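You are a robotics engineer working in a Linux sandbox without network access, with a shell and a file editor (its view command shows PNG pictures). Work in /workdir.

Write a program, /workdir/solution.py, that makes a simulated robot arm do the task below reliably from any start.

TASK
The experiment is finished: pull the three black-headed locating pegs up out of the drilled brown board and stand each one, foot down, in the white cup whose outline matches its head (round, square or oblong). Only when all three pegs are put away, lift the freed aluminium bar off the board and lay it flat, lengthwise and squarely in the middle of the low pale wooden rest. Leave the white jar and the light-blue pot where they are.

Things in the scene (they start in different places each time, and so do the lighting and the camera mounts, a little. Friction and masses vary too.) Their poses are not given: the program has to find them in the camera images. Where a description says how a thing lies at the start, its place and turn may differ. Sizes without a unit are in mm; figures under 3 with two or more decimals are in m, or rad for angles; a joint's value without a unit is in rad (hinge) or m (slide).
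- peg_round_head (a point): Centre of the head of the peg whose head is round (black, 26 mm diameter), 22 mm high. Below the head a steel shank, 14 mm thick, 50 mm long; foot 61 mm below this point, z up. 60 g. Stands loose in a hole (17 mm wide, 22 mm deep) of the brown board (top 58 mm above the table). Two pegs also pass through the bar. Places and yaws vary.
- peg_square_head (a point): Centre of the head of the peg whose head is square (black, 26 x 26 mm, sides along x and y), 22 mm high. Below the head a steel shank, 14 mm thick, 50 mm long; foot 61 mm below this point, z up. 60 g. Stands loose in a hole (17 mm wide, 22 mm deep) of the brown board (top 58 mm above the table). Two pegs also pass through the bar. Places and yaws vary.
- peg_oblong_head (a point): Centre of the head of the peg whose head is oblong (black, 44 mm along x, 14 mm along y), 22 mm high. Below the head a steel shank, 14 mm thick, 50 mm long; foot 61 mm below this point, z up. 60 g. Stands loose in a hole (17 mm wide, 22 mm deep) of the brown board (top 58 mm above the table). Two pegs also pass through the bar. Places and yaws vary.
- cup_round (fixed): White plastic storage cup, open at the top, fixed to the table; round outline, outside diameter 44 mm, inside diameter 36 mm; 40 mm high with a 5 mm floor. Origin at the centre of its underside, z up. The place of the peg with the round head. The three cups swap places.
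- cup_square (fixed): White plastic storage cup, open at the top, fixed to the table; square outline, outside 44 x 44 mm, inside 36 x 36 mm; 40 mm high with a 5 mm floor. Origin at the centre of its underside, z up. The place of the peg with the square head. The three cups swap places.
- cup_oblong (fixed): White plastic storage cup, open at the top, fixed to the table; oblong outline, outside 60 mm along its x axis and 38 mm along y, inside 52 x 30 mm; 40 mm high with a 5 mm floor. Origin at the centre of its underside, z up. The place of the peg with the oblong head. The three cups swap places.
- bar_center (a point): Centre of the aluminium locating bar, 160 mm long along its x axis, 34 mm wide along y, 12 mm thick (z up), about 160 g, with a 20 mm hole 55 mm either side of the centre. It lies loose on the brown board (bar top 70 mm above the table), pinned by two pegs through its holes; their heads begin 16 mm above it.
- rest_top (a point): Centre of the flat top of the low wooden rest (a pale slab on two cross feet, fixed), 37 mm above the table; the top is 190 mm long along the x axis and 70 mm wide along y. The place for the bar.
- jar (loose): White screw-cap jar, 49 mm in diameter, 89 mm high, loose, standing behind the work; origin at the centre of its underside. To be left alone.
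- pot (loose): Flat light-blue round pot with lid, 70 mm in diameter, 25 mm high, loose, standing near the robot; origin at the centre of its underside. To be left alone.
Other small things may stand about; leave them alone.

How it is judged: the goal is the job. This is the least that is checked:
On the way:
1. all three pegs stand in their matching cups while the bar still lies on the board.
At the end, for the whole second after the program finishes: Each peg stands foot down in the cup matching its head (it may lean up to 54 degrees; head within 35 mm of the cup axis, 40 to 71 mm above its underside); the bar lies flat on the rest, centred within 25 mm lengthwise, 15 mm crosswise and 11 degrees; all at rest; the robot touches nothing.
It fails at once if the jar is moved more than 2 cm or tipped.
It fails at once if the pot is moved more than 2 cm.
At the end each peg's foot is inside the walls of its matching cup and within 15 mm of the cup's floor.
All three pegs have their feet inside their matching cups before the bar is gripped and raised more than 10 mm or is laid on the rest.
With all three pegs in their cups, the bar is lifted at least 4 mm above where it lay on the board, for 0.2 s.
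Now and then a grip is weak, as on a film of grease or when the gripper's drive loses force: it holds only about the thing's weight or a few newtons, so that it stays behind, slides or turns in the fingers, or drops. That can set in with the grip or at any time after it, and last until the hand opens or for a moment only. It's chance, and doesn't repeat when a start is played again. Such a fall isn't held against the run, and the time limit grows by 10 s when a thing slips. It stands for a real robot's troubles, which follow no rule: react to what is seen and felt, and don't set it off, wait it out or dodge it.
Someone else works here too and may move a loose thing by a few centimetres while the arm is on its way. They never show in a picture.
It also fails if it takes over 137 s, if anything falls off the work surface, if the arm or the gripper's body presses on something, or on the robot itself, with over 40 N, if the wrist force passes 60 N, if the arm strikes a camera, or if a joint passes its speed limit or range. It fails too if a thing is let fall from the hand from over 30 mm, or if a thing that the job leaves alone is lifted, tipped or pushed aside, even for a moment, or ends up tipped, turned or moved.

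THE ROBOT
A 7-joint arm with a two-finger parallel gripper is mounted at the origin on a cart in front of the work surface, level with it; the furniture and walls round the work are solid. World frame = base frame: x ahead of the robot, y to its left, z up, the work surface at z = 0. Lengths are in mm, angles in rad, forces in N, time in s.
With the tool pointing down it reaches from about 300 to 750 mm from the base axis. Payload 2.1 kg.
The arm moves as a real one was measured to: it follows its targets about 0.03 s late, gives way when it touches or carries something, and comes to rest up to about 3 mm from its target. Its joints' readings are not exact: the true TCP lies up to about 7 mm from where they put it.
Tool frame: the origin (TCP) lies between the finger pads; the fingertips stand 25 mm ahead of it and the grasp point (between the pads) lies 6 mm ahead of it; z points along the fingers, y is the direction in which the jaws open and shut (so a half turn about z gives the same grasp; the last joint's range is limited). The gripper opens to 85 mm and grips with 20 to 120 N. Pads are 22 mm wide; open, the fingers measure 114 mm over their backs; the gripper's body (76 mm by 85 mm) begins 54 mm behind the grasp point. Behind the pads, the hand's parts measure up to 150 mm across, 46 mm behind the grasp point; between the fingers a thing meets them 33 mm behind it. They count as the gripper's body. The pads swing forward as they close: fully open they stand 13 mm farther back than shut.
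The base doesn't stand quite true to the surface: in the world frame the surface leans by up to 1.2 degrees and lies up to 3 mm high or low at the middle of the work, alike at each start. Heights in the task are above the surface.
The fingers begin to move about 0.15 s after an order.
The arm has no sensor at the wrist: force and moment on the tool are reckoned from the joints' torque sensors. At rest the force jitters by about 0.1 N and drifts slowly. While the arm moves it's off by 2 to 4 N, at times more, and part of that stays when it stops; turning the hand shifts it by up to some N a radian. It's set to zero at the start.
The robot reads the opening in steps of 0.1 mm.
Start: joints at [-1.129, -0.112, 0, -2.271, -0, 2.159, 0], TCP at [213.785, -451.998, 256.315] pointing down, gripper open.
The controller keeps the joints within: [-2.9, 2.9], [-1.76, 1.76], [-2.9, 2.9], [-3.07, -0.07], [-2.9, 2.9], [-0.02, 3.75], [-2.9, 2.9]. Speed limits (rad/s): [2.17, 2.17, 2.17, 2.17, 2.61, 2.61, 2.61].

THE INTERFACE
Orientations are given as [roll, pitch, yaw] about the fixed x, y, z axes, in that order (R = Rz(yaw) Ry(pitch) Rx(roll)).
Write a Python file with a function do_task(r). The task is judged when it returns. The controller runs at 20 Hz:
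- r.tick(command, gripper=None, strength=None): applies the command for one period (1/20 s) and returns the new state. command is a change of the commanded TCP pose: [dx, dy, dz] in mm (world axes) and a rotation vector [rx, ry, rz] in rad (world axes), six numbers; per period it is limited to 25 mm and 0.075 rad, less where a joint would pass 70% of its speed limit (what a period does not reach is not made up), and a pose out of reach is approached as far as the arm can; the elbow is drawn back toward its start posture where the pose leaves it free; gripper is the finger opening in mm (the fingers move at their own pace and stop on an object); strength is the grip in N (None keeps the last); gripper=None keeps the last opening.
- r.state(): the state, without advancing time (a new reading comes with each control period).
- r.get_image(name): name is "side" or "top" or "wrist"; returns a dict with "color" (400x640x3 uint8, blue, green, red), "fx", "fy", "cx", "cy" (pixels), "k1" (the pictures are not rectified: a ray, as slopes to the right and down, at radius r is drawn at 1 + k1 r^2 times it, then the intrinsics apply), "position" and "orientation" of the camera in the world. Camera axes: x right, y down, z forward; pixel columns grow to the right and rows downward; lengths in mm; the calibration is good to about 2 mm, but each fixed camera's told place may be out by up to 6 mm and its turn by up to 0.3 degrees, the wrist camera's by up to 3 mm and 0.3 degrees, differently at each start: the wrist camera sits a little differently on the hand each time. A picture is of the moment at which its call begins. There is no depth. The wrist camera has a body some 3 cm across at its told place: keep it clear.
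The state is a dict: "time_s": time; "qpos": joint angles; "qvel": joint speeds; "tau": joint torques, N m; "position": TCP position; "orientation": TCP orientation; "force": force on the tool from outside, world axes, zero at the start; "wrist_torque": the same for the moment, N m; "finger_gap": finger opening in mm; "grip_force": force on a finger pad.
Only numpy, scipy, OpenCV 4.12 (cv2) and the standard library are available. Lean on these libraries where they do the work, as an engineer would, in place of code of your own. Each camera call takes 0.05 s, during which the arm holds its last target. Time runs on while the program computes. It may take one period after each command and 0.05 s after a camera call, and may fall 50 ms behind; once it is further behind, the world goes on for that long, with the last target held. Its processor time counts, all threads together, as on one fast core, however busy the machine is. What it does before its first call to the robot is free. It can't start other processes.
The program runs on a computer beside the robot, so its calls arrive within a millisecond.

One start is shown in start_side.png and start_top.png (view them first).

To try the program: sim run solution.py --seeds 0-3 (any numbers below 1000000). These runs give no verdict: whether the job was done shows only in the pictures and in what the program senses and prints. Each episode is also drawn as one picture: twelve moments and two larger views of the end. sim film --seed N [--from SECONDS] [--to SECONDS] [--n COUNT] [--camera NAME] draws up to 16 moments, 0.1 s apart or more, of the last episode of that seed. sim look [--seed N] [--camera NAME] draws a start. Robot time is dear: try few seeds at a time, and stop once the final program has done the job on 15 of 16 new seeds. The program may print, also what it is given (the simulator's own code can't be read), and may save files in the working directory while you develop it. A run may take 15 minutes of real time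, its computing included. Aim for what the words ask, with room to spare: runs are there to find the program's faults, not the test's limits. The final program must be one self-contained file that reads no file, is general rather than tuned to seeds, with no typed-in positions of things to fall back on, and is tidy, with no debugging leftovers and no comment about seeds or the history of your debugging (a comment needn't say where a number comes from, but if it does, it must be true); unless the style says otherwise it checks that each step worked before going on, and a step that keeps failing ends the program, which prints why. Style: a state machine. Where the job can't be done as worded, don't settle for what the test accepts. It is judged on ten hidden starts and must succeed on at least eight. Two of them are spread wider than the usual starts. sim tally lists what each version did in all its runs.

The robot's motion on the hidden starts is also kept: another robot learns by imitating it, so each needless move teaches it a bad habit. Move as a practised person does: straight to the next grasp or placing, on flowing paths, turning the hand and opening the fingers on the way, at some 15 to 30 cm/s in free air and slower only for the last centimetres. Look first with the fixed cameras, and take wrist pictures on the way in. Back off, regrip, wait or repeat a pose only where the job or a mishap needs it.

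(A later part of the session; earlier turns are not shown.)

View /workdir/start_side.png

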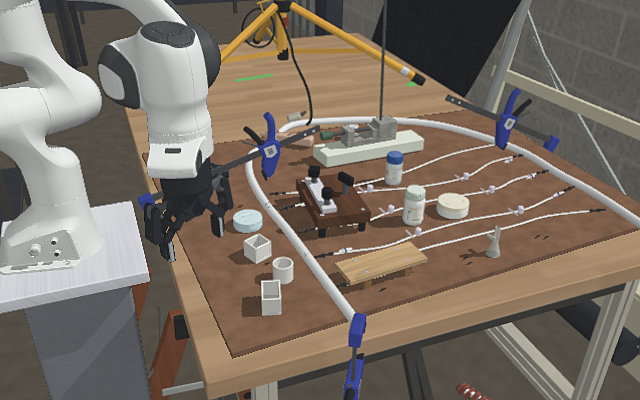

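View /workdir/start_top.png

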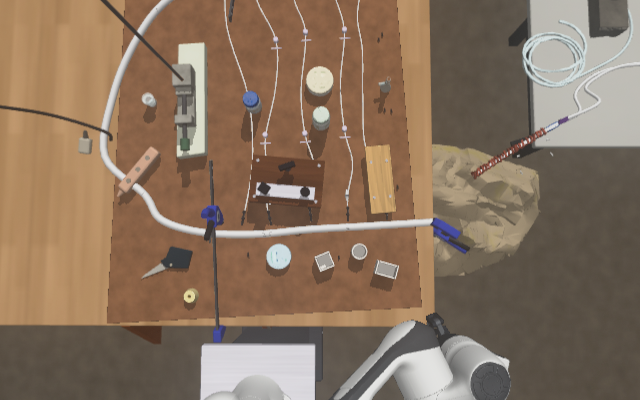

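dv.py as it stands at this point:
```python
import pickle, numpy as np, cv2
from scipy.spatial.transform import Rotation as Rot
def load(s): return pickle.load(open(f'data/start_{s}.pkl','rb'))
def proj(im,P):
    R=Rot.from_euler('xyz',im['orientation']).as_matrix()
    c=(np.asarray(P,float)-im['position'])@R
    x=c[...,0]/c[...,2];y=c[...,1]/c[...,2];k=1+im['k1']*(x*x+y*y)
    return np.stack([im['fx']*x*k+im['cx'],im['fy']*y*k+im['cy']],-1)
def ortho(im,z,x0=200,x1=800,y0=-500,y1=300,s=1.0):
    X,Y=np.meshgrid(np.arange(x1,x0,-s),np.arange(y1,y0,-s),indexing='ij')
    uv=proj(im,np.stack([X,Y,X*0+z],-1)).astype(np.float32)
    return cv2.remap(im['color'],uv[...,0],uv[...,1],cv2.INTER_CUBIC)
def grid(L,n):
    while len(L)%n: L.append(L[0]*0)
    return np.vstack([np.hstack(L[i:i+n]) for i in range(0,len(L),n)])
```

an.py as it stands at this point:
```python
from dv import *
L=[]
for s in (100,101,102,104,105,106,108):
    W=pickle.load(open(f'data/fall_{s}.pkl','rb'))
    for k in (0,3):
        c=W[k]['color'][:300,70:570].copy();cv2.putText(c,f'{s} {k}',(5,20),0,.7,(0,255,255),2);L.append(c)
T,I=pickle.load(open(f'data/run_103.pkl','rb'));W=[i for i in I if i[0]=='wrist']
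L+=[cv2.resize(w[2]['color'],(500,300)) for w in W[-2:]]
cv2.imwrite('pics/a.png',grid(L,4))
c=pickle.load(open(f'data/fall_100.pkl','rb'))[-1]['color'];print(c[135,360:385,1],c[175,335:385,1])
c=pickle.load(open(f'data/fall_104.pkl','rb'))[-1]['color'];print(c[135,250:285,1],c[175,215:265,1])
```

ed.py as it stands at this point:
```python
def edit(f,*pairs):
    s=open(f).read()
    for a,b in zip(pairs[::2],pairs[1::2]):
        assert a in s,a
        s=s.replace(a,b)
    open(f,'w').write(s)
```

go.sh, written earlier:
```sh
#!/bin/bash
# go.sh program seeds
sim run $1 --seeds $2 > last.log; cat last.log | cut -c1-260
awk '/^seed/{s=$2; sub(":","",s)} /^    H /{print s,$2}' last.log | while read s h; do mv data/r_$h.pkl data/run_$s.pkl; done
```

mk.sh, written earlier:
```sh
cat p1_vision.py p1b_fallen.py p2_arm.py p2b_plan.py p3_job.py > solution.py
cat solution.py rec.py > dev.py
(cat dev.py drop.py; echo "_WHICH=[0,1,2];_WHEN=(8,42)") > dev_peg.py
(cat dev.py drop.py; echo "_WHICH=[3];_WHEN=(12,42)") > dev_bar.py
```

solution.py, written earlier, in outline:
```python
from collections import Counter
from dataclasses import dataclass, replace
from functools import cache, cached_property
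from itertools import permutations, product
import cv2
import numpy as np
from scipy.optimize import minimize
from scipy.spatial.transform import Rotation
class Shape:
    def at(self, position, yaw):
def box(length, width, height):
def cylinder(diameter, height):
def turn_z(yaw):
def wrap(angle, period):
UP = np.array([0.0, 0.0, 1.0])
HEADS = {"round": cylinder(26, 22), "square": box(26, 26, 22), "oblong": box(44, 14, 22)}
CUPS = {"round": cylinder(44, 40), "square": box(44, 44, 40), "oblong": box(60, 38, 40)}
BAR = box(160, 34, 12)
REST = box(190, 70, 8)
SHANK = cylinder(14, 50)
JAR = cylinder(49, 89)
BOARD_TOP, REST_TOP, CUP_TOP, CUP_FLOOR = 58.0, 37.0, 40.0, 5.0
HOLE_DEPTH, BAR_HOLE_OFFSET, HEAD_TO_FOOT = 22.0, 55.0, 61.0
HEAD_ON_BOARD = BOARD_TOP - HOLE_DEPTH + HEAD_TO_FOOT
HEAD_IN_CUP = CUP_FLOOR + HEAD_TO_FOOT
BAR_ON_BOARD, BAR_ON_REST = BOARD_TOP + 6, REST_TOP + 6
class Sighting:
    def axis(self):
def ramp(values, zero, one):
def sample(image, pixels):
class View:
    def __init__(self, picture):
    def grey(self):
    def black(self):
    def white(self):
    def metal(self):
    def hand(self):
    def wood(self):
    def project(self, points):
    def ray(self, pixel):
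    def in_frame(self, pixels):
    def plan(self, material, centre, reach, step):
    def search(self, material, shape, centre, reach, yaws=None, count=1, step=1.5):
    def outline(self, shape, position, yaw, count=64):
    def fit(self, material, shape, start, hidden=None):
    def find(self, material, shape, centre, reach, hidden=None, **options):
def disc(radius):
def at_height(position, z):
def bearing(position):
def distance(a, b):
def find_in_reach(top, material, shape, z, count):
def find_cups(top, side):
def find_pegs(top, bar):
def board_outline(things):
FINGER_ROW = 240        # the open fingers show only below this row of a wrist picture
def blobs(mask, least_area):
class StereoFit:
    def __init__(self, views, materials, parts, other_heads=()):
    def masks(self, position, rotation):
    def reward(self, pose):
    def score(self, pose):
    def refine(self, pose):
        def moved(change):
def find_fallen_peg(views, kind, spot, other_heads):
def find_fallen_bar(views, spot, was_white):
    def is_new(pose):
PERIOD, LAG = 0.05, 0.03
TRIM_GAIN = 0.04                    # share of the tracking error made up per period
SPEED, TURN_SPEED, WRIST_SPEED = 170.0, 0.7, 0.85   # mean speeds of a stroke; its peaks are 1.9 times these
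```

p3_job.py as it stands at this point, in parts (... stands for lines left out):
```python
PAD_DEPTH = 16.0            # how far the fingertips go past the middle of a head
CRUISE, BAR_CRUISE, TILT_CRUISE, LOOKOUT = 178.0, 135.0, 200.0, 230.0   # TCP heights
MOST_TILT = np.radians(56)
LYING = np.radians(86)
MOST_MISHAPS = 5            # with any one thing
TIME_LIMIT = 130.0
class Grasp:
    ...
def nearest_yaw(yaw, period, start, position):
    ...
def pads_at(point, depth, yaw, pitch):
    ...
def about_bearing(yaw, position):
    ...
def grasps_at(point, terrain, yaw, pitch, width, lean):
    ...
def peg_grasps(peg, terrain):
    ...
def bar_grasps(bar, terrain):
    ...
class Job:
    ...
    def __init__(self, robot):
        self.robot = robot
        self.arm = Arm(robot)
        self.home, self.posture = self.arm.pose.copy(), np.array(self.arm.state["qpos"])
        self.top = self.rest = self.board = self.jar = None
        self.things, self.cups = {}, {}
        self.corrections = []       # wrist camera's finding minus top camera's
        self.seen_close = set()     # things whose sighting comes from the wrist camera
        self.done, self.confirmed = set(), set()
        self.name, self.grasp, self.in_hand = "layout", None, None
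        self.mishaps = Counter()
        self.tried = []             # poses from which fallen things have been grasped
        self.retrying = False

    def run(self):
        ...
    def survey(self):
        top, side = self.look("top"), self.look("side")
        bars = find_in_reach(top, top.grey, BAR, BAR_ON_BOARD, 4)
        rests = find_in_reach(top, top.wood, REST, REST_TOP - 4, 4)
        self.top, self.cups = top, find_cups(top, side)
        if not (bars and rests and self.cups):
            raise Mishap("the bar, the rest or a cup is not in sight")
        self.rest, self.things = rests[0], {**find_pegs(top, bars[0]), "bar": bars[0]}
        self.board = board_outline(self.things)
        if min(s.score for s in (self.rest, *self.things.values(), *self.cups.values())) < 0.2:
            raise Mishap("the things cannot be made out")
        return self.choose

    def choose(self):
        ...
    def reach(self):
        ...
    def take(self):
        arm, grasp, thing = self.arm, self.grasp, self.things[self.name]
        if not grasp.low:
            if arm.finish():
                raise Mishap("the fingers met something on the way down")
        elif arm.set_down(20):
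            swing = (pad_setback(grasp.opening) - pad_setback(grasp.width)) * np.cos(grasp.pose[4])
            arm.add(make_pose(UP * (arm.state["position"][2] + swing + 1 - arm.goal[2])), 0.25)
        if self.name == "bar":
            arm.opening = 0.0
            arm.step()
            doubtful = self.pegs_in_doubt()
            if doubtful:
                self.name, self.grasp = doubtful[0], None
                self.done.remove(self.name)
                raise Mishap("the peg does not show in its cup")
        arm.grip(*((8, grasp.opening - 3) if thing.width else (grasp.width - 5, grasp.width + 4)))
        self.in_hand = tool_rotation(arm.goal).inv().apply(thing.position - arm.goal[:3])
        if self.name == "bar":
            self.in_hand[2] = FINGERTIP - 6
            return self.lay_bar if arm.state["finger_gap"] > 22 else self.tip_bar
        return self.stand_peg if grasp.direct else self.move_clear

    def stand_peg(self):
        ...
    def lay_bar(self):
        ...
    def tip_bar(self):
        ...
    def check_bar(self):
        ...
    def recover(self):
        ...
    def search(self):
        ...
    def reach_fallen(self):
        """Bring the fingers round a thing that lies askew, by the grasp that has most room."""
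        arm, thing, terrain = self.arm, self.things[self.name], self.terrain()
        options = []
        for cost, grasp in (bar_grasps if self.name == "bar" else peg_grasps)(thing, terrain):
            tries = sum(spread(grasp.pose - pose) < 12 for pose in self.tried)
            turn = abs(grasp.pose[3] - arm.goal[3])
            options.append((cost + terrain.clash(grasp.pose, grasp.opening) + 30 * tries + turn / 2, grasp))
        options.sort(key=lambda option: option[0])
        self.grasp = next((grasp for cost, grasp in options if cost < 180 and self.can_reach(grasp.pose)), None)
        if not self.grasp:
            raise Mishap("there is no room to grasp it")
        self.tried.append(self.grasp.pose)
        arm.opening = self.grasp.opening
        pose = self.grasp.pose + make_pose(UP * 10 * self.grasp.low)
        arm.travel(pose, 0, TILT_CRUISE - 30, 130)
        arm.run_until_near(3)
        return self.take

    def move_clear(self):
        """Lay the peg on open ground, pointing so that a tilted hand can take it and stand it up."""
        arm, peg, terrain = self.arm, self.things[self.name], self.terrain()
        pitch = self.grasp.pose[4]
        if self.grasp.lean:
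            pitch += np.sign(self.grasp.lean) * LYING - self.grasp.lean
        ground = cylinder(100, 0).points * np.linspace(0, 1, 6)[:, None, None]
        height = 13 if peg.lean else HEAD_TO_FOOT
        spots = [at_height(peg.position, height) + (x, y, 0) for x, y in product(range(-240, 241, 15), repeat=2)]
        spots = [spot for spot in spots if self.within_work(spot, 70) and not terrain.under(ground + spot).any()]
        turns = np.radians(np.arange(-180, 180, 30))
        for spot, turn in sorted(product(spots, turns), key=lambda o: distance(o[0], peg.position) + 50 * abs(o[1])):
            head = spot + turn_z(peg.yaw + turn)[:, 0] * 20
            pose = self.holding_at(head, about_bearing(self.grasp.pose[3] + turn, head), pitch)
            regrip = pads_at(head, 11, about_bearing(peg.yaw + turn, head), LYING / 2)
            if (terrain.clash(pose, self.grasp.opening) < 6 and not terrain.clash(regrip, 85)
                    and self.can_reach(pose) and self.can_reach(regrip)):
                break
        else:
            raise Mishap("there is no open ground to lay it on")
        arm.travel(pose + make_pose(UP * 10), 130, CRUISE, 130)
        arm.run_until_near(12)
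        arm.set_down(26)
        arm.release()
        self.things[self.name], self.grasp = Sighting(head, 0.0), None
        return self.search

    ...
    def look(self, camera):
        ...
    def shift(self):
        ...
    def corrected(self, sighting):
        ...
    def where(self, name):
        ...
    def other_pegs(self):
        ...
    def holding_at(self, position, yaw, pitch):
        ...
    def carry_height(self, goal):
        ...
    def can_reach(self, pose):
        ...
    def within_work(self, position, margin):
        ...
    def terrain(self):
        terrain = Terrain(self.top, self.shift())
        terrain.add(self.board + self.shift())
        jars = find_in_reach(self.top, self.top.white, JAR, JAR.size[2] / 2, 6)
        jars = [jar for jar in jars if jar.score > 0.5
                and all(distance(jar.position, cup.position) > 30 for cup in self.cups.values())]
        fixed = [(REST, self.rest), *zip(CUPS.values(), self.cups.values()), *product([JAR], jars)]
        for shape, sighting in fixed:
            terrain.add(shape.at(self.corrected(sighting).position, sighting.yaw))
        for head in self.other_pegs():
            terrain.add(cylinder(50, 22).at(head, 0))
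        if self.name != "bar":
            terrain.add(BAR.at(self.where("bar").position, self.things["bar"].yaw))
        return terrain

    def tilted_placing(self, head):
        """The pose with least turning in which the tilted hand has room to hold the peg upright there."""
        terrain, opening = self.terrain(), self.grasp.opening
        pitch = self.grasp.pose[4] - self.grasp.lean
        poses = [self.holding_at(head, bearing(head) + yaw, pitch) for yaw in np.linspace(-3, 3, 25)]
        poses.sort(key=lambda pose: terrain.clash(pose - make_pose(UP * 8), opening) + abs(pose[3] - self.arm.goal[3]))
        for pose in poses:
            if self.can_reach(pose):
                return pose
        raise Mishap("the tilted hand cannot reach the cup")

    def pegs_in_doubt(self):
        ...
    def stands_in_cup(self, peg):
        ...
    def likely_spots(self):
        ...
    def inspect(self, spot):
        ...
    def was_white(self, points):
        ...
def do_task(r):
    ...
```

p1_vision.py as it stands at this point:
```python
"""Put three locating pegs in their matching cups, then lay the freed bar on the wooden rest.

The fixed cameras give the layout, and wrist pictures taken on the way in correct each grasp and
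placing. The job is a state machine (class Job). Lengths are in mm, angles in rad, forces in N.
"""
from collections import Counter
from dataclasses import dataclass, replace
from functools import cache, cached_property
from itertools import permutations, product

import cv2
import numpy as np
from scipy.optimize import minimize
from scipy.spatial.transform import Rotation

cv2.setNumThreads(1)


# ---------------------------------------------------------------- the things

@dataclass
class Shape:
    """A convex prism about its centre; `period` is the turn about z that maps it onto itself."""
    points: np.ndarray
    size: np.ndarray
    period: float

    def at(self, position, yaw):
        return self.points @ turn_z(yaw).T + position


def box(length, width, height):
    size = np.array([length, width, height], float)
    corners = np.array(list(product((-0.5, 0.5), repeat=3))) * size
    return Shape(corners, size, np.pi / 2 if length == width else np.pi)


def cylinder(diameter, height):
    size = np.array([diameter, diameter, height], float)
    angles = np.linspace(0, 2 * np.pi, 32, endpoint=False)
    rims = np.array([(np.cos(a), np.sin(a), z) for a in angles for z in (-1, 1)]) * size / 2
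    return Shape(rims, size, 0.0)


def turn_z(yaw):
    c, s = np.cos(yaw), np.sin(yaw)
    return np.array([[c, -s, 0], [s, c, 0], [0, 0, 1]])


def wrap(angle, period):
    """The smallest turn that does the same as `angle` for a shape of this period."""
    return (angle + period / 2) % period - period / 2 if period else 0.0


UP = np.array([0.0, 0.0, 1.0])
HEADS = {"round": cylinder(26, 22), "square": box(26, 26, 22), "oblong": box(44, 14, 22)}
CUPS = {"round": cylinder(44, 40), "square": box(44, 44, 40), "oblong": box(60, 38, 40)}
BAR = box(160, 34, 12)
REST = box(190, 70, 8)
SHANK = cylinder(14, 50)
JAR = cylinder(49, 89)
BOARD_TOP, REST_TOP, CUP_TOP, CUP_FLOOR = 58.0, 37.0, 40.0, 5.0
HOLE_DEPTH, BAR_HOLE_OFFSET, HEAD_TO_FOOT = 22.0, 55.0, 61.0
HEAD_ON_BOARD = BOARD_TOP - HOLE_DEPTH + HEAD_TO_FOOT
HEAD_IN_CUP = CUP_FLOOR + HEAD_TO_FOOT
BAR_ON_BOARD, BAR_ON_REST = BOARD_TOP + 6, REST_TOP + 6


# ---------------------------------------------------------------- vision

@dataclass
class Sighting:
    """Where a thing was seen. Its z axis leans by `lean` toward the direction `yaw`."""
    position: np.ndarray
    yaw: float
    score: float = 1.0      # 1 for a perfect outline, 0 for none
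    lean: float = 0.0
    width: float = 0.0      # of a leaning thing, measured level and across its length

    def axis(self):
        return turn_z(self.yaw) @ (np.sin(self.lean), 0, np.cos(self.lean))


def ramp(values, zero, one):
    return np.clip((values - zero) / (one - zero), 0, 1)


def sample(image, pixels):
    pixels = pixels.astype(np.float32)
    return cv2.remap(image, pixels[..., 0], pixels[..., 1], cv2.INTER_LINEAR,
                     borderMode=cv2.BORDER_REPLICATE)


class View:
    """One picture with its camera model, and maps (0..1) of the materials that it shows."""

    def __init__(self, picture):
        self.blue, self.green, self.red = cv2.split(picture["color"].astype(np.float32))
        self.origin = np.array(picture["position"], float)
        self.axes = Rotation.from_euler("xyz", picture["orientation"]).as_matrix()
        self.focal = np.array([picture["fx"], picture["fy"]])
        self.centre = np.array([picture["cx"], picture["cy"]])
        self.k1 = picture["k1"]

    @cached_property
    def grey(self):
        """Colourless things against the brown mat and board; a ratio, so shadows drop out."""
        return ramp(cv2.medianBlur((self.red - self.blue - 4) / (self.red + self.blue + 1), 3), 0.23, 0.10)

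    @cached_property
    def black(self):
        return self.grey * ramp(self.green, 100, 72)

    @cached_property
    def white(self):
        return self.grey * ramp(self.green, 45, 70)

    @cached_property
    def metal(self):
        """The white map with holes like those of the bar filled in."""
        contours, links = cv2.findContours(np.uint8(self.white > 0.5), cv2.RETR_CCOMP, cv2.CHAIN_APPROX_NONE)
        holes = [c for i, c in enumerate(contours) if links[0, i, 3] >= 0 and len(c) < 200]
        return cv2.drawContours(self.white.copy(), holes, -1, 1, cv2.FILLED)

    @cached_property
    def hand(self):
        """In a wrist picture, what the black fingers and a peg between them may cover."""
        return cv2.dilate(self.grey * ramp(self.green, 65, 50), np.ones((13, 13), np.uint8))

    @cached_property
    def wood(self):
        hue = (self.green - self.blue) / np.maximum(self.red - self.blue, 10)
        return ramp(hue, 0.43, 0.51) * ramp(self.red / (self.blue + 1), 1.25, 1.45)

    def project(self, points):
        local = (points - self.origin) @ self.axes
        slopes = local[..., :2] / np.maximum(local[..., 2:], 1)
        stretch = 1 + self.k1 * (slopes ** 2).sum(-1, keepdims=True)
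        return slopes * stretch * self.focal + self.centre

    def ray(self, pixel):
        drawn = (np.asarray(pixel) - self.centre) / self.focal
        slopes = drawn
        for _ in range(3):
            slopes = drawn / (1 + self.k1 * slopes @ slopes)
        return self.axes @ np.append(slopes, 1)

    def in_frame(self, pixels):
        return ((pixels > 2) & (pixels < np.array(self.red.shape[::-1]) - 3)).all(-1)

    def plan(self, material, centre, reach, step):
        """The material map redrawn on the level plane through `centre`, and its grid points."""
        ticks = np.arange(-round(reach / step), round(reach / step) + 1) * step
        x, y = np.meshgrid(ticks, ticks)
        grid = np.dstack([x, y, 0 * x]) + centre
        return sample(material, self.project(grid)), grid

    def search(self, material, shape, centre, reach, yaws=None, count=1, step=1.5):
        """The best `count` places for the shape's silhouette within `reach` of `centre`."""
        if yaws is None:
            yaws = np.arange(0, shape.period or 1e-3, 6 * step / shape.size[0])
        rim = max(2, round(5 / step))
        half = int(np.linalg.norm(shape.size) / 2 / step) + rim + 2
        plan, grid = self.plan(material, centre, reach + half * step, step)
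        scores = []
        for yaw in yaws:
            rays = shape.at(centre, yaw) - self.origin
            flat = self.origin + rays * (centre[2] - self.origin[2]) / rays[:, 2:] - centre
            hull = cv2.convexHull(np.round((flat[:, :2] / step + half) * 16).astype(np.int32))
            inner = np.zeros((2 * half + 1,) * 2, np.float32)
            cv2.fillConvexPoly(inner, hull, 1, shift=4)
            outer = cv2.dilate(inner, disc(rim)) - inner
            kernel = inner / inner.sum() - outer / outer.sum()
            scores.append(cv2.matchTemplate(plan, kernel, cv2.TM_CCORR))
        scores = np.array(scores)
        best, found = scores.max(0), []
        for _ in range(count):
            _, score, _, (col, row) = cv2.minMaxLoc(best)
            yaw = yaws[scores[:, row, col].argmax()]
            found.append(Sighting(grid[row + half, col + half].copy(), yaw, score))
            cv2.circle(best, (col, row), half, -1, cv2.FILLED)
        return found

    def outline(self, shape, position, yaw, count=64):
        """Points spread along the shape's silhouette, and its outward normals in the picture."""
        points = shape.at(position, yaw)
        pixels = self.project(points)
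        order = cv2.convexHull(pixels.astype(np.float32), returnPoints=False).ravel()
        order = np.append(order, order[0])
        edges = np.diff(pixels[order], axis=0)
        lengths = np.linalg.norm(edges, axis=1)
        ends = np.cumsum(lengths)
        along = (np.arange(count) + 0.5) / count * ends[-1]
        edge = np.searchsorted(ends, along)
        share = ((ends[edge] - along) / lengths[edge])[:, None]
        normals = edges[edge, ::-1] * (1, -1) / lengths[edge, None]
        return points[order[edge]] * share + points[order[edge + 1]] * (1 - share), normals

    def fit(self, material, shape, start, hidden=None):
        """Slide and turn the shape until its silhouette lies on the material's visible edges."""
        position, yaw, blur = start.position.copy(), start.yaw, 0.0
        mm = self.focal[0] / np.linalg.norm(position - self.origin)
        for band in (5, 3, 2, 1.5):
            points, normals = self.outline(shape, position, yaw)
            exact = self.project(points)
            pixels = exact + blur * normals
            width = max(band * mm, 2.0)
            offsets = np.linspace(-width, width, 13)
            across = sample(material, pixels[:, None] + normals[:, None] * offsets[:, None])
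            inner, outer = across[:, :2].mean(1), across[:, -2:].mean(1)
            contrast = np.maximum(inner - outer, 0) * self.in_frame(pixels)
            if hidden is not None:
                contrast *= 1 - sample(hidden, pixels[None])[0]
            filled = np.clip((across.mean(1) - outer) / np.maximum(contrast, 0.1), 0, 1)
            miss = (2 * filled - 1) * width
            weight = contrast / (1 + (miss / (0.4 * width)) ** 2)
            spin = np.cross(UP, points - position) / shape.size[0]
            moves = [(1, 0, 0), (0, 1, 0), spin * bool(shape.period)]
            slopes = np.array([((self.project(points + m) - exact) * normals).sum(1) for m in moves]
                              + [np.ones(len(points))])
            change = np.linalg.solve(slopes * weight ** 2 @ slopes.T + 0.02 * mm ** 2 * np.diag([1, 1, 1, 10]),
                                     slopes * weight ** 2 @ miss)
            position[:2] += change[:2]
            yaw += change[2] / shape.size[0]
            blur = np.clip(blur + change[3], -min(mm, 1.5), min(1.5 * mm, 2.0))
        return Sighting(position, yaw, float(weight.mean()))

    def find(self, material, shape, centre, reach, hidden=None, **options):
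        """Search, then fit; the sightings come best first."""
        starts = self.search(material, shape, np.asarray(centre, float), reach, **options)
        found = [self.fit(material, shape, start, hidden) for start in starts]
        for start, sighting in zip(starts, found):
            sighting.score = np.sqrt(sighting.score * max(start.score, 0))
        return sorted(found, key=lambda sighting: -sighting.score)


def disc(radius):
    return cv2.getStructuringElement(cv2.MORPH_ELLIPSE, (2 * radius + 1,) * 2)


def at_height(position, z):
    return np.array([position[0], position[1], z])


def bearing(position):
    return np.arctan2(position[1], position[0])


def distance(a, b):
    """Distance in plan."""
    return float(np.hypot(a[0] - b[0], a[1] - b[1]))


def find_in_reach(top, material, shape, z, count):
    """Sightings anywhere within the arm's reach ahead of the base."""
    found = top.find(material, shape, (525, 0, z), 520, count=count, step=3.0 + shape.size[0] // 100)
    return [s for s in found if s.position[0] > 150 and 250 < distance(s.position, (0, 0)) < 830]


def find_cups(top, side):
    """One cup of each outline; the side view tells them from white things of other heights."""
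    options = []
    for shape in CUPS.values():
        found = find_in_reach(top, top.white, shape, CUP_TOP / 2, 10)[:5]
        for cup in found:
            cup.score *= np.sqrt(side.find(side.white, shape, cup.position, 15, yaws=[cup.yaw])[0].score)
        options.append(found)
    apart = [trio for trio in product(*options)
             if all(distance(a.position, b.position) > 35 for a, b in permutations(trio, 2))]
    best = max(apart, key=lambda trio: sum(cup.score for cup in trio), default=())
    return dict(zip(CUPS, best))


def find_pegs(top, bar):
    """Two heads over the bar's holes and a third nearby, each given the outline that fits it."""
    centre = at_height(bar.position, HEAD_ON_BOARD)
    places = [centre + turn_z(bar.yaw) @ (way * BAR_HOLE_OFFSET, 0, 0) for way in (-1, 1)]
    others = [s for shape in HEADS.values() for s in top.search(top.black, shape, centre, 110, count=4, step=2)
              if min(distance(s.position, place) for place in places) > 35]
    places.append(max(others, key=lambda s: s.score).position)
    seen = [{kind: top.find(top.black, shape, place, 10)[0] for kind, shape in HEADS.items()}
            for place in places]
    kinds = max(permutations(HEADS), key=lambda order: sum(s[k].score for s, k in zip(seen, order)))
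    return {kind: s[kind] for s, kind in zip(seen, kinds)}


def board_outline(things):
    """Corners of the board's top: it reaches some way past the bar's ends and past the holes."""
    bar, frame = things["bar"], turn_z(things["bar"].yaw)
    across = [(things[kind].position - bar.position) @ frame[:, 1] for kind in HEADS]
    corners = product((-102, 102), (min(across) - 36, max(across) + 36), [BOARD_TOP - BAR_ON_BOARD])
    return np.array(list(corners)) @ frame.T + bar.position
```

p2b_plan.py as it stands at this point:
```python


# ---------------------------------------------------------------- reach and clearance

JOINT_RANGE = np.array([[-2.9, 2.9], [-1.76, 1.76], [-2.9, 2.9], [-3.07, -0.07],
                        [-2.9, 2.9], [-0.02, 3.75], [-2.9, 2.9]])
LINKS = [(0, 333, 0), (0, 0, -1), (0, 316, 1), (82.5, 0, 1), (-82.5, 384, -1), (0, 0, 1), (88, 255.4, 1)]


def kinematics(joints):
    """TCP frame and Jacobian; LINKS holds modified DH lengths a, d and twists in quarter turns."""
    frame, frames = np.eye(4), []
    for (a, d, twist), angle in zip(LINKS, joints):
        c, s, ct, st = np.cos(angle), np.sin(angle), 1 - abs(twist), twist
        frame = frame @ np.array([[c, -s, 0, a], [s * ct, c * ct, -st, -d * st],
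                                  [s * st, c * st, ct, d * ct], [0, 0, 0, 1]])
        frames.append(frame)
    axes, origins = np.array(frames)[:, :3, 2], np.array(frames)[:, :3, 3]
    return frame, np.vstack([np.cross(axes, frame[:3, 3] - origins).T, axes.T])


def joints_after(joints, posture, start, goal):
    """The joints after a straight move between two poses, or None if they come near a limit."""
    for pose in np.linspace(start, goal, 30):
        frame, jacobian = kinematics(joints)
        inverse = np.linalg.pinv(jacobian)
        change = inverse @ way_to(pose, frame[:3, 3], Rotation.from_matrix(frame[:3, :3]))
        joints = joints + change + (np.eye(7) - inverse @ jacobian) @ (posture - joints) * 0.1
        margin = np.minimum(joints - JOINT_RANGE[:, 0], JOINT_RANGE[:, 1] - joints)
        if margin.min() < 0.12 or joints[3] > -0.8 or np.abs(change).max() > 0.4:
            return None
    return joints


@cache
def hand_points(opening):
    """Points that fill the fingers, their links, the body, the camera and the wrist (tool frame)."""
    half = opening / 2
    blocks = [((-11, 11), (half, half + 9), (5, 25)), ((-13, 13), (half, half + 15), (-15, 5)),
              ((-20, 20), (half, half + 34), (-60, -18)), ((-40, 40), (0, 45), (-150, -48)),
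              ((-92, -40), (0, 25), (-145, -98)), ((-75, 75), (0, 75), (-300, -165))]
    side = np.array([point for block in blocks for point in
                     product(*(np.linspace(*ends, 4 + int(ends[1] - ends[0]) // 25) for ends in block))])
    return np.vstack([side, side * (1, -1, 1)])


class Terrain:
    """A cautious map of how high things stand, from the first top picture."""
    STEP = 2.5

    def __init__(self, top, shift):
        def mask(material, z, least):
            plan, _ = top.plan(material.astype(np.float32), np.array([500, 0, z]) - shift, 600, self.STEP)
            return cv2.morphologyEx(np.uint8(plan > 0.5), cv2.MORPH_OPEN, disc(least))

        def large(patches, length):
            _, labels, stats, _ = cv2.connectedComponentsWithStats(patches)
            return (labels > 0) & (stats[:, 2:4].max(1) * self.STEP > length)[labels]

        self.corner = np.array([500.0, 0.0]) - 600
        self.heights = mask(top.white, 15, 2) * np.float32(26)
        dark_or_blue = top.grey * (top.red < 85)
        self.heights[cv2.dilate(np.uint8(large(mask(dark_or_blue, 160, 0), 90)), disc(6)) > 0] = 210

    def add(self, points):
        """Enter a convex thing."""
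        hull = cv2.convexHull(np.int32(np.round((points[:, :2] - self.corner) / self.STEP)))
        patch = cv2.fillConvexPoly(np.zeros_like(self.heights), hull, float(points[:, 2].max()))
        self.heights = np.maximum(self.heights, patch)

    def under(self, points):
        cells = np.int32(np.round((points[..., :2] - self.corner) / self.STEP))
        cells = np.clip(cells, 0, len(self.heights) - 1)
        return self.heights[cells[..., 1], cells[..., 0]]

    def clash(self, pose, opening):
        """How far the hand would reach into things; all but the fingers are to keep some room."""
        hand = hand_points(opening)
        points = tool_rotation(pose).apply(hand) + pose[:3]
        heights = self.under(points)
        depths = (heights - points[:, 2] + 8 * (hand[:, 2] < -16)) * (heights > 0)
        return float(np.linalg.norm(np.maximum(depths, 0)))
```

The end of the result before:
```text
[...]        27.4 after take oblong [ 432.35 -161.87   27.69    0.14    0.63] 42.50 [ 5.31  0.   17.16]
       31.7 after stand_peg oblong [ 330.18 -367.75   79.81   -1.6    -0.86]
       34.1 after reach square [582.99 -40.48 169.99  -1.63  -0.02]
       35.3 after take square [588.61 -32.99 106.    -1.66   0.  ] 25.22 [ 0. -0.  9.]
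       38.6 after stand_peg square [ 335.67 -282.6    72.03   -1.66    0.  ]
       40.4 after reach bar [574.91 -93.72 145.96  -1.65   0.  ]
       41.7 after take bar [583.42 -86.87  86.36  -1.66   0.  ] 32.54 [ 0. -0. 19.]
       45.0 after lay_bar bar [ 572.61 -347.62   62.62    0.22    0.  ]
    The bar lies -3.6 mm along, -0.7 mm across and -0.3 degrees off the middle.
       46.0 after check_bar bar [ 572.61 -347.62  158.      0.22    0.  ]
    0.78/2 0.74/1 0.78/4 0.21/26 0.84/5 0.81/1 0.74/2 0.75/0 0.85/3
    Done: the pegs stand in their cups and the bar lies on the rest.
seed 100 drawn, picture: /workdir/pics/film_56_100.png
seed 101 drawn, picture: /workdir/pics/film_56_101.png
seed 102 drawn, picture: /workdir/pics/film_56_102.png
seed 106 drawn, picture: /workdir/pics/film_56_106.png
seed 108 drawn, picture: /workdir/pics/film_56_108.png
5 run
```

```bash
cd /workdir; cat > an.py <<'E'
from dv import *
from solution import *
class R:
    def __init__(s,I):s.I=I
    def state(s):return s.I[0][1]
    def get_image(s,n):return s.I[0 if n=='top' else 1][2]
if __name__=='__main__':
  L=[]
  for s in (100,101,106,108):
    T,I=pickle.load(open(f'data/run_{s}.pkl','rb'));j=Job(R(I));j.survey();j.choose();t=j.terrain()
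    L.append(cv2.resize(cv2.applyColorMap(np.uint8(np.sqrt(t.heights)*17),cv2.COLORMAP_TURBO)[20:340,80:400].transpose(1,0,2)[::-1,::-1],None,fx=1.5,fy=1.5))
  cv2.imwrite('pics/a.png',grid(L,4))
E
python3 an.py; sim film --seed 108 --from 16.5 --to 32.5 --n 16
```

View /workdir/pics/a.png

```text
picture: /workdir/pics/part_0_108.png
```

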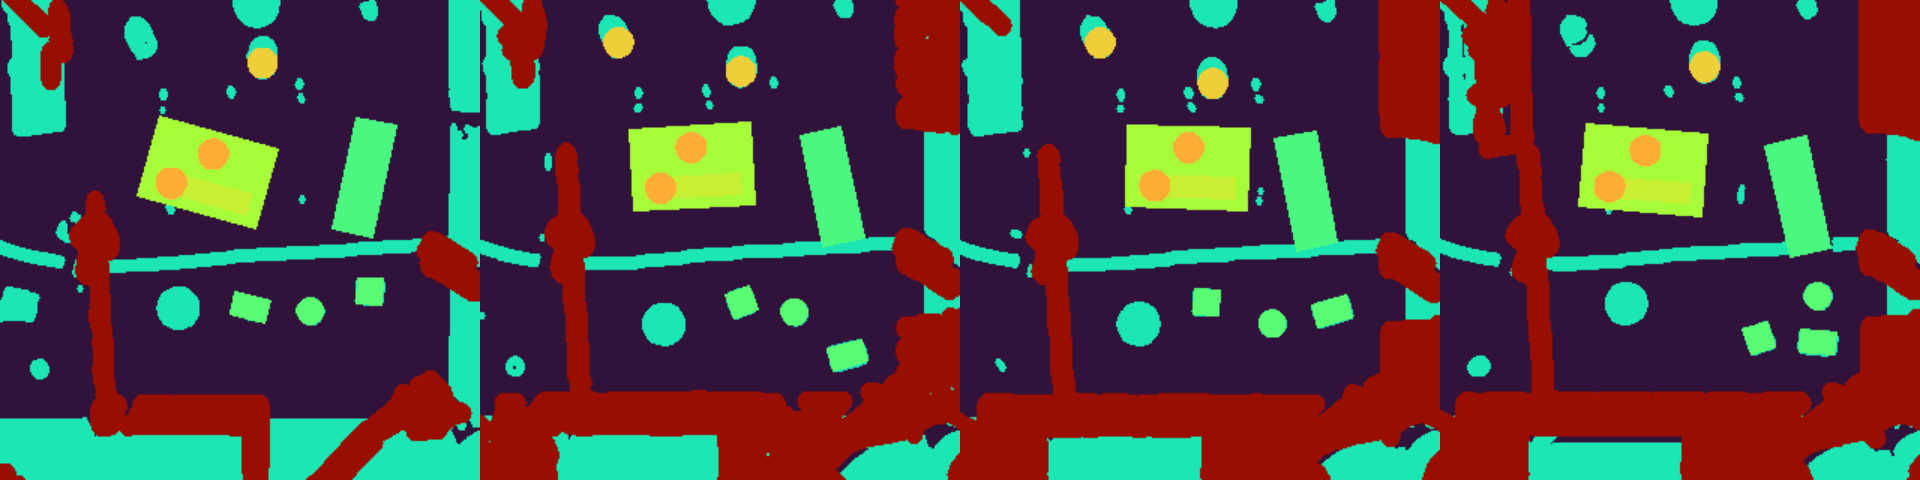

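```bash
cd /workdir; python3 - <<'E'
from ed import edit
s=open('p3_job.py').read()
a=s.index("        ground = cylinder(100");b=s.index("        arm.travel(pose + make_pose(UP * 10), 130")
s=s[:a]+'''        options = []
        for cost, head, yaw in self.open_ground(terrain, 13 if peg.width else HEAD_TO_FOOT):
            pose = self.holding_at(head, about_bearing(self.grasp.pose[3] + yaw - peg.yaw, head), pitch)
            regrip = pads_at(head, 11, about_bearing(yaw, head), LYING / 2)
            cost += terrain.clash(pose, self.grasp.opening) + terrain.clash(regrip, HEADS[self.name].size[0] + 24)
            options.append((cost + 2 * abs(pose[3] - arm.goal[3]), head, pose, regrip))
        for cost, head, pose, regrip in sorted(options, key=lambda option: option[0]):
            if cost < 120 and self.can_reach(pose) and self.can_reach(regrip):
                break
        else:
            raise Mishap("there is no open ground to lay it on")
'''+s[b:]
a=s.index("        jars = find_in");b=s.index("        for head in self.other_pegs():\n            terrain")
s=s[:a]+'''        for shape, sighting in [(REST, self.rest), *zip(CUPS.values(), self.cups.values())]:
            terrain.add(shape.at(self.corrected(sighting).position, sighting.yaw))
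        for top, shape in product((self.top, self.look("top")), (JAR, POT)):
            for seen in find_in_reach(top, top.white, shape, shape.size[2] / 2, 6):
                if seen.score > 0.5 and all(distance(seen.position, c.position) > 30 for c in self.cups.values()):
                    terrain.add(shape.points * (1.3, 1.3, 1.6) + self.corrected(seen).position)
'''+s[b:]
open('p3_job.py','w').write(s)
edit('p3_job.py','''    def tilted_placing''','''    def open_ground(self, terrain, height):
        """(cost, head position, yaw) of the least cluttered places for a lying peg amid the work."""
        middle = np.mean([self.board.mean(0), *(cup.position for cup in self.cups.values())], axis=0)
        heads = np.mgrid[-240:241:12, -240:241:12, :1].reshape(3, -1).T + at_height(middle, height)
        heads = np.array([head for head in heads if self.within_work(head, 45) and distance(head, (0, 0)) > 330])
        footprint = np.mgrid[-68:21:8, -36:37:8, :1].reshape(3, -1).T
        weights = np.where(abs(footprint[:, 1]) < 15, 0.2, 0.03)
        options = []
        for yaw in np.radians(range(0, 360, 20)):
            clutter = terrain.under(heads[:, None] + footprint @ turn_z(yaw).T) @ weights
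            options += [(cost + distance(head, middle) / 20, head, yaw) for cost, head in zip(clutter, heads)]
        return sorted(options, key=lambda option: option[0])[:400]

    def tilted_placing''',"self.board = self.jar =","self.board =",
"make_pose(UP * 10 * self.grasp.low)","make_pose(UP * 10)",
"        if not grasp.low:\n","        if not (grasp.low or thing.width):\n","elif arm.set_down(20):","elif arm.set_down(22 if grasp.low else 10):")
edit('p1_vision.py',"JAR = cylinder(49, 89)","JAR, POT = cylinder(49, 89), cylinder(70, 25)")
edit('p2b_plan.py',"self.heights = mask(top.white, 15, 2) * np.float32(26)","cables, hoses = mask(top.grey, 5, 0), mask(top.white, 15, 3)\n        self.heights = np.float32(np.maximum(8 * cables, 26 * hoses))")
E
sh mk.sh; echo "_WHICH=[0,0,1]" >> dev_peg.py;  ./go.sh dev_peg.py 100,101,104,105,106 | grep -v "after \(reach \|lay\|check\|take bar\)"; ./go.sh dev_bar.py 110-113
```

```text
seed 100: ran (38.43 s, 1.93 s of it while the program computed)
  peaks (forces smoothed over 0.04 s; joint_speed as a share of its limit): {'wrist_N': 18.91, 'joint_speed': 0.71}
    DROP plan (1, 21)
    11.0 s, square, stand_peg: it slipped out of the fingers
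       16.8 after search square [ 556.01 -322.28  230.      0.04    0.  ] Sighting(position=([ 519.03, -262.44,   29.1 ]), yaw=(-1.44), score=0.80, lean=(1.06), width=(36.21))
       19.6 after reach_fallen square [ 519.92 -264.58  138.35   -1.41    0.26] Grasp(pose=([ 519.15, -263.34,   38.73,   -1.44,    0.26]), width=(36.21), opening=(60.21), lean=(1.06), low=np.False_, direct=np.True_)
       20.6 after take square [ 519.15 -263.34   54.32   -1.44    0.26] 32.33 [ 5.65 -0.   24.6 ]
       23.5 after stand_peg square [ 414.03 -346.78   78.24   -1.46   -0.8 ]
       26.9 after take round [599.1  -31.06 106.    -1.46   0.  ] 24.38 [ 0. -0.  9.]
       29.9 after stand_peg round [ 383.52 -265.37   71.57   -1.46    0.  ]
    The bar lies 4.3 mm along, -1.4 mm across and -0.2 degrees off the middle.
    0.82/11 0.77/3 0.69/2 0.87/9 0.83/2 0.71/6 0.51/4 0.84/4
    Done: the pegs stand in their cups and the bar lies on the rest.
seed 101: ran (48.76 s, 2.36 s of it while the program computed)
  peaks (forces smoothed over 0.04 s; joint_speed as a share of its limit): {'wrist_N': 12.12, 'joint_speed': 0.74}
    DROP plan (0, 14)
    5.2 s, round, stand_peg: it slipped out of the fingers
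       7.6 after search round [ 632.63 -187.46  230.     -1.13    0.  ] Sighting(position=([ 506.82, -232.67,   13.22]), yaw=(-2.27), score=0.85, lean=(1.42), width=(25.94))
       10.1 after reach_fallen round [ 526.03 -212.42  141.36   -2.25    0.  ] Grasp(pose=([ 523.45, -213.02,   27.  ,   -2.27,    0.  ]), width=14, opening=26, lean=(1.42), low=np.True_, direct=False)
       11.4 after take round [ 523.45 -213.02   29.43   -2.27    0.  ] 12.08 [25.74  0.   16.21]
       16.3 after move_clear round [ 388.6  -340.46   26.45   -0.      0.07]
       19.1 after search round [ 448.12 -400.46  230.     -0.      0.  ] Sighting(position=([ 411.12, -343.23,   17.24]), yaw=(-0.03), score=0.88, lean=(1.45), width=(25.98))
       21.1 after reach_fallen round [ 420.31 -344.82  133.15   -0.03    0.72] Grasp(pose=([ 419.67, -343.53,   27.94,   -0.03,    0.73]), width=(25.98), opening=(49.98), lean=(1.45), low=np.True_, direct=np.True_)
       22.4 after take round [ 419.67 -343.53   29.72   -0.03    0.73] 24.06 [ 1.99 -0.   15.  ]
       26.3 after stand_peg round [ 377.52 -268.74   81.01   -1.38   -0.72]
       29.3 after take square [585.79 -55.96 106.    -1.83   0.  ] 25.22 [ 0. -0.  9.]
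       32.1 after stand_peg square [ 395.03 -191.69   71.92   -1.83    0.  ]
       36.4 after take oblong [ 656.35 -103.37  106.      0.55    0.  ] 13.25 [ 0. -0.  9.]
       40.1 after stand_peg oblong [ 308.1  -363.67   71.64    0.55    0.  ]
    The bar lies 4.6 mm along, 0.5 mm across and 0.1 degrees off the middle.
    0.82/5 0.91/1 0.81/1 0.72/1 0.81/5 0.87/2 0.74/2 0.78/5
    Done: the pegs stand in their cups and the bar lies on the rest.
seed 104: ran (34.93 s, 1.07 s of it while the program computed)
  peaks (forces smoothed over 0.04 s; joint_speed as a share of its limit): {'wrist_N': 11.63, 'joint_speed': 0.7}
    DROP plan (1, 24)
    11.1 s, round, stand_peg: it slipped out of the fingers
       13.7 after search round [ 597.9  -241.04  230.     -1.94    0.  ] Sighting(position=([ 524.32, -260.89,   37.22]), yaw=(-1.60), score=0.80, lean=(1.00), width=(25.98))
       15.4 after reach_fallen round [ 525.85 -261.36  132.48   -1.61    0.26] Grasp(pose=([ 524.29, -261.8 ,   46.86,   -1.6 ,    0.26]), width=(25.98), opening=(37.98), lean=(1.00), low=np.False_, direct=np.True_)
       16.5 after take round [ 524.29 -261.8    46.86   -1.6     0.26] 24.16 [ 1.62 -0.    9.55]
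       19.4 after stand_peg round [ 351.01 -393.7    72.58   -1.6    -0.74]
       23.2 after take square [596.35 -25.5  106.    -1.1    0.  ] 25.22 [-0. -0.  9.]
       26.2 after stand_peg square [ 366.62 -227.6    71.89   -1.1     0.  ]
    The bar lies -4.1 mm along, 0.6 mm across and -0.5 degrees off the middle.
    0.79/8 0.69/0 0.70/2 0.91/5 0.81/3 0.74/1 0.77/1 0.81/3
    Done: the pegs stand in their cups and the bar lies on the rest.
seed 105: ran (48.43 s, 7.38 s of it while the program computed)
  peaks (forces smoothed over 0.04 s; joint_speed as a share of its limit): {'wrist_N': 33.48, 'joint_speed': 0.7}
    DROP plan (0, 20)
    5.7 s, square, stand_peg: it slipped out of the fingers
       11.1 after search square [ 561.73 -355.95  230.     -0.54    0.  ] Sighting(position=([ 561.01, -286.59,   16.62]), yaw=(-0.28), score=0.87, lean=(1.46), width=(26.72))
       13.3 after reach_fallen square [ 514.79 -274.87  138.48   -0.3     0.  ] Grasp(pose=([ 513.36, -272.4 ,   27.  ,   -0.29,    0.  ]), width=14, opening=26, lean=(1.46), low=np.True_, direct=False)
       14.4 after take square [ 513.36 -272.4    46.17   -0.29    0.  ] 0.0 None
    14.4 s, square, take: the fingers closed to 0 mm
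       17.5 after search square [ 577.44 -354.08  230.     -0.29    0.  ] Sighting(position=([ 560.56, -286.43,   16.58]), yaw=(-0.28), score=0.87, lean=(1.46), width=(26.22))
       22.5 after reach_fallen square [ 512.61 -273.34  152.34   -3.38    0.34] Grasp(pose=([ 511.57, -272.04,   28.12,   -3.43,    0.35]), width=14, opening=26, lean=(-1.46), low=np.True_, direct=False)
       23.7 after take square [ 511.57 -272.04   44.52   -3.43    0.35] 0.0 None
    23.7 s, square, take: the fingers closed to 0 mm
       27.3 after search square [ 583.8  -351.89  230.     -2.27    0.  ] Sighting(position=([ 561.76, -290.11,   10.17]), yaw=(-0.29), score=0.87, lean=(1.51), width=(28.04))
       32.3 after reach_fallen square [ 513.96 -276.33  142.21   -0.33   -0.34] Grasp(pose=([ 512.76, -275.04,   28.12,   -0.3 ,   -0.35]), width=14, opening=26, lean=(1.51), low=np.True_, direct=False)
       33.3 after take square [ 512.76 -275.04   39.17   -0.3    -0.35] 8.79 [38.25 -0.   44.79]
       38.8 after move_clear square [ 599.44 -231.24   36.54   -3.14   -0.36]
       42.0 after search square [ 478.65 -224.27  230.     -2.2     0.  ] Sighting(position=([ 549.36, -236.83,   11.2 ]), yaw=(-3.05), score=0.83, lean=(1.52), width=(27.40))
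       44.4 after reach_fallen square [ 538.82 -237.14  142.16   -3.03    0.71] Grasp(pose=([ 540.84, -237.57,   27.94,   -3.05,    0.73]), width=(27.40), opening=(51.40), lean=(1.52), low=np.True_, direct=np.True_)
       45.9 after take square [ 540.84 -237.57   28.36   -3.05    0.73] 32.22 [ 5.13 -0.   18.48]
       46.3 after stand_peg square [ 540.84 -237.57   42.54   -3.05    0.73]
    46.3 s, square, stand_peg: the hand ran into something
       46.6 after move_clear square [ 540.84 -237.57   42.64   -3.05    0.73]
    46.6 s, square, move_clear: the hand ran into something
       47.0 after move_clear square [ 540.84 -237.57   42.74   -3.05    0.73]
    47.0 s, square, move_clear: the hand ran into something
    Stopped: this step keeps failing (square).
seed 106: ran (60.03 s, 3.28 s of it while the program computed)
  peaks (forces smoothed over 0.04 s; joint_speed as a share of its limit): {'wrist_N': 11.01, 'joint_speed': 0.71}
    DROP plan (1, 23)
    11.4 s, square, stand_peg: it slipped out of the fingers
       17.0 after search square [ 421.23 -291.08  230.     -0.64    0.  ] Sighting(position=([ 428.84, -220.95,   12.54]), yaw=(-1.68), score=0.87, lean=(1.48), width=(26.86))
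       20.7 after reach_fallen square [ 428.87 -220.82  140.39    1.42    0.34] Grasp(pose=([ 429.  , -219.63,   28.12,    1.46,    0.35]), width=(26.86), opening=(38.86), lean=(-1.48), low=np.True_, direct=np.False_)
       21.9 after take square [ 429.   -219.63   32.06    1.46    0.35] 25.01 [ 5.42 -0.   18.8 ]
       30.0 after move_clear square [ 437.6  -221.77   28.75   -3.49    0.34]
       33.6 after search square [ 462.08 -287.5   230.     -2.27    0.  ] Sighting(position=([ 434.72, -224.83,   11.98]), yaw=(-0.37), score=0.89, lean=(1.50), width=(27.88))
       37.0 after reach_fallen square [ 440.58 -228.28  144.6    -0.42    0.61] Grasp(pose=([ 440.11, -226.98,   28.69,   -0.38,    0.63]), width=(27.88), opening=(51.88), lean=(1.50), low=np.True_, direct=np.True_)
       38.5 after take square [ 440.11 -226.98   29.12   -0.38    0.63] 25.01 [ 5.39  0.   17.28]
       43.8 after stand_peg square [ 407.69 -173.43   75.93    2.37   -0.88]
       48.3 after take oblong [ 658.06 -129.4   106.      0.04    0.  ] 13.25 [ 0. -0.  9.]
       51.6 after stand_peg oblong [ 383.78 -371.13   72.23    0.04    0.  ]
    The bar lies 1.2 mm along, 0.9 mm across and 0.1 degrees off the middle.
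    0.79/5 0.76/2 0.77/2 0.67/1 0.63/4 0.79/2 0.83/1 0.67/3 0.83/1
    Done: the pegs stand in their cups and the bar lies on the rest.
seed 100 drawn, picture: /workdir/pics/film_61_100.png
seed 101 drawn, picture: /workdir/pics/film_61_101.png
seed 104 drawn, picture: /workdir/pics/film_61_104.png
seed 105 drawn, picture: /workdir/pics/film_61_105.png
seed 106 drawn, picture: /workdir/pics/film_61_106.png
5 run
seed 110: ran (52.36 s, 2.86 s of it while the program computed)
  peaks (forces smoothed over 0.04 s; joint_speed as a share of its limit): {'wrist_N': 19.61, 'joint_speed': 0.59}
    DROP plan (3, 19)
    24.8 s, bar, lay_bar: it slipped out of the fingers
       27.2 after search bar [ 637.81 -133.86  230.     -0.27    0.  ] Sighting(position=([ 555.62, -219.72,   28.77]), yaw=(-0.04), score=0.56, lean=(-0.00), width=(32.61))
       29.9 after reach_fallen bar [ 526.89 -217.43  131.39   -0.05   -0.01] Grasp(pose=([ 525.63, -218.37,   37.59,   -0.04,   -0.01]), width=(32.61), opening=(56.61), lean=(-0.00), low=np.False_, direct=True)
       31.1 after take bar [ 525.63 -218.37   45.92   -0.04   -0.01] 0.0 None
    31.1 s, bar, take: the fingers closed to 0 mm
       34.1 after search bar [ 593.27 -161.34  230.     -0.04    0.  ] Sighting(position=([ 550.82, -218.93,   17.39]), yaw=(-0.04), score=0.69, lean=(-0.00), width=(35.76))
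       39.3 after reach_fallen bar [ 521.84 -216.9   147.33   -3.14    0.01] Grasp(pose=([ 520.82, -217.69,   27.  ,   -3.18,    0.01]), width=(35.76), opening=(47.76), lean=(0.00), low=np.True_, direct=True)
       40.4 after take bar [ 520.82 -217.69   39.17   -3.18    0.01] 30.42 [-29.84  -0.    19.  ]
       45.8 after lay_bar bar [ 617.75 -340.03   65.14    0.03    0.  ]
    The bar lies -20.0 mm along, -1.7 mm across and 1.6 degrees off the middle.
       46.8 after check_bar bar [ 587.97 -341.01  158.      0.03    0.  ]
    0.82/13 0.77/1 0.84/7 0.79/2 0.75/2 0.85/1 0.71/5 0.74/21
       47.1 after reach bar [ 575.99 -343.33  145.41    0.05    0.  ]
       48.4 after take bar [ 567.19 -344.77   66.14    0.06    0.  ] 32.43 [ 0. -0. 19.]
       49.9 after lay_bar bar [ 587.01 -342.67   61.91    0.03    0.  ]
    The bar lies -2.3 mm along, -1.3 mm across and -0.3 degrees off the middle.
       50.9 after check_bar bar [ 587.01 -342.67  158.      0.03    0.  ]
    0.79/0 0.82/3
    Done: the pegs stand in their cups and the bar lies on the rest.
seed 111: ran (33.78 s, 1.53 s of it while the program computed)
  peaks (forces smoothed over 0.04 s; joint_speed as a share of its limit): {'wrist_N': 24.24, 'joint_speed': 0.62}
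    DROP plan (3, 29)
    23.7 s, bar, lay_bar: it slipped out of the fingers
       26.4 after search bar [ 618.52 -277.74  230.     -0.19    0.  ] Sighting(position=([ 569.21, -361.14,   47.72]), yaw=(2.87), score=0.94, lean=(-0.00), width=(34.49))
       28.7 after reach_fallen bar [ 570.7  -358.63  138.24   -0.26    0.  ] Grasp(pose=([ 569.22, -361.15,   64.  ,   -0.26,    0.  ]), width=(34.49), opening=(58.49), lean=(0.00), low=np.True_, direct=True)
       30.0 after take bar [ 569.22 -361.15   65.49   -0.26    0.  ] 32.43 [ 0.05 -0.   19.  ]
       31.3 after lay_bar bar [ 575.77 -351.72   63.28   -0.19    0.  ]
    The bar lies -0.5 mm along, 1.4 mm across and -0.7 degrees off the middle.
       32.3 after check_bar bar [ 575.82 -351.73  158.     -0.19    0.  ]
    0.83/3 0.76/1 0.85/2 0.66/1 0.73/1 0.75/2 0.79/1 0.83/1
    Done: the pegs stand in their cups and the bar lies on the rest.
seed 112: ran (53.23 s, 7.72 s of it while the program computed)
  peaks (forces smoothed over 0.04 s; joint_speed as a share of its limit): {'wrist_N': 37.72, 'joint_speed': 0.61}
    DROP plan (3, 32)
    24.8 s, bar, lay_bar: it slipped out of the fingers
       27.4 after search bar [ 605.82 -224.03  230.     -0.2     0.  ] Sighting(position=([ 578.11, -284.06,   24.26]), yaw=(2.95), score=0.88, lean=(-0.04), width=(31.83))
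       29.5 after reach_fallen bar [ 520.56 -272.27  130.06   -0.19    0.05] Grasp(pose=([ 519.37, -272.94,   36.19,   -0.19,    0.05]), width=(31.83), opening=(55.83), lean=(0.04), low=np.False_, direct=True)
       30.5 after take bar [ 519.37 -272.94   65.87   -0.19    0.05] 0.0 None
    30.5 s, bar, take: the fingers closed to 0 mm
       33.5 after search bar [ 601.34 -349.52  230.     -0.19    0.  ] Sighting(position=([ 578.35, -284.11,   25.42]), yaw=(2.95), score=0.89, lean=(-0.04), width=(32.05))
       38.8 after reach_fallen bar [ 520.74 -274.13  149.42   -3.28   -0.04] Grasp(pose=([ 519.58, -273.04,   37.08,   -3.33,   -0.04]), width=(32.05), opening=(56.05), lean=(-0.04), low=np.False_, direct=True)
       40.0 after take bar [ 519.58 -273.04   65.13   -3.33   -0.04] 0.0 None
    40.0 s, bar, take: the fingers closed to 0 mm
       43.3 after search bar [ 602.62 -349.19  230.     -2.26    0.  ] Sighting(position=([ 579.49, -287.23,   17.08]), yaw=(2.95), score=0.92, lean=(-0.01), width=(35.25))
       43.3 after reach_fallen bar [ 602.62 -349.19  230.     -2.26    0.  ] None
    43.3 s, bar, reach_fallen: there is no room to grasp it
       46.6 after search bar [ 510.89 -276.32  230.     -2.26    0.  ] Sighting(position=([ 579.34, -287.08,   15.86]), yaw=(2.95), score=0.90, lean=(-0.01), width=(34.61))
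       46.6 after reach_fallen bar [ 510.89 -276.32  230.     -2.26    0.  ] None
    46.6 s, bar, reach_fallen: there is no room to grasp it
       50.0 after search bar [ 603.61 -352.16  230.     -2.26    0.  ] Sighting(position=([ 579.54, -287.21,   15.77]), yaw=(2.95), score=0.90, lean=(-0.03), width=(34.31))
       50.0 after reach_fallen bar [ 603.61 -352.16  230.     -2.26    0.  ] None
    50.0 s, bar, reach_fallen: there is no room to grasp it
    Stopped: this step keeps failing (bar).
seed 113: ran (35.66 s, 2.56 s of it while the program computed)
  peaks (forces smoothed over 0.04 s; joint_speed as a share of its limit): {'wrist_N': 12.22, 'joint_speed': 0.57}
    DROP plan (3, 16)
    23.9 s, bar, lay_bar: it slipped out of the fingers
       26.3 after search bar [ 606.26 -127.95  230.     -0.37    0.  ] Sighting(position=([ 548.59, -180.77,   69.15]), yaw=(2.09), score=0.92, lean=(-0.00), width=(35.83))
       29.6 after reach_fallen bar [ 549.96 -179.53  133.88   -1.03    0.  ] Grasp(pose=([ 548.6 , -180.78,   85.  ,   -1.05,    0.  ]), width=(35.83), opening=(59.83), lean=(0.00), low=np.True_, direct=True)
       30.8 after take bar [ 548.6  -180.78   86.34   -1.05    0.  ] 32.43 [ 0.05 -0.   19.  ]
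       33.2 after lay_bar bar [ 604.4  -340.73   64.08    0.16    0.  ]
    The bar lies -0.9 mm along, 2.8 mm across and -0.9 degrees off the middle.
       34.2 after check_bar bar [ 604.45 -340.72  158.      0.16    0.  ]
    0.84/6 0.83/1 0.80/2 0.80/2 0.79/1 0.75/2 0.84/2 0.83/3
    Done: the pegs stand in their cups and the bar lies on the rest.
seed 110 drawn, picture: /workdir/pics/film_65_110.png
seed 111 drawn, picture: /workdir/pics/film_65_111.png
seed 112 drawn, picture: /workdir/pics/film_65_112.png
seed 113 drawn, picture: /workdir/pics/film_65_113.png
4 run
```

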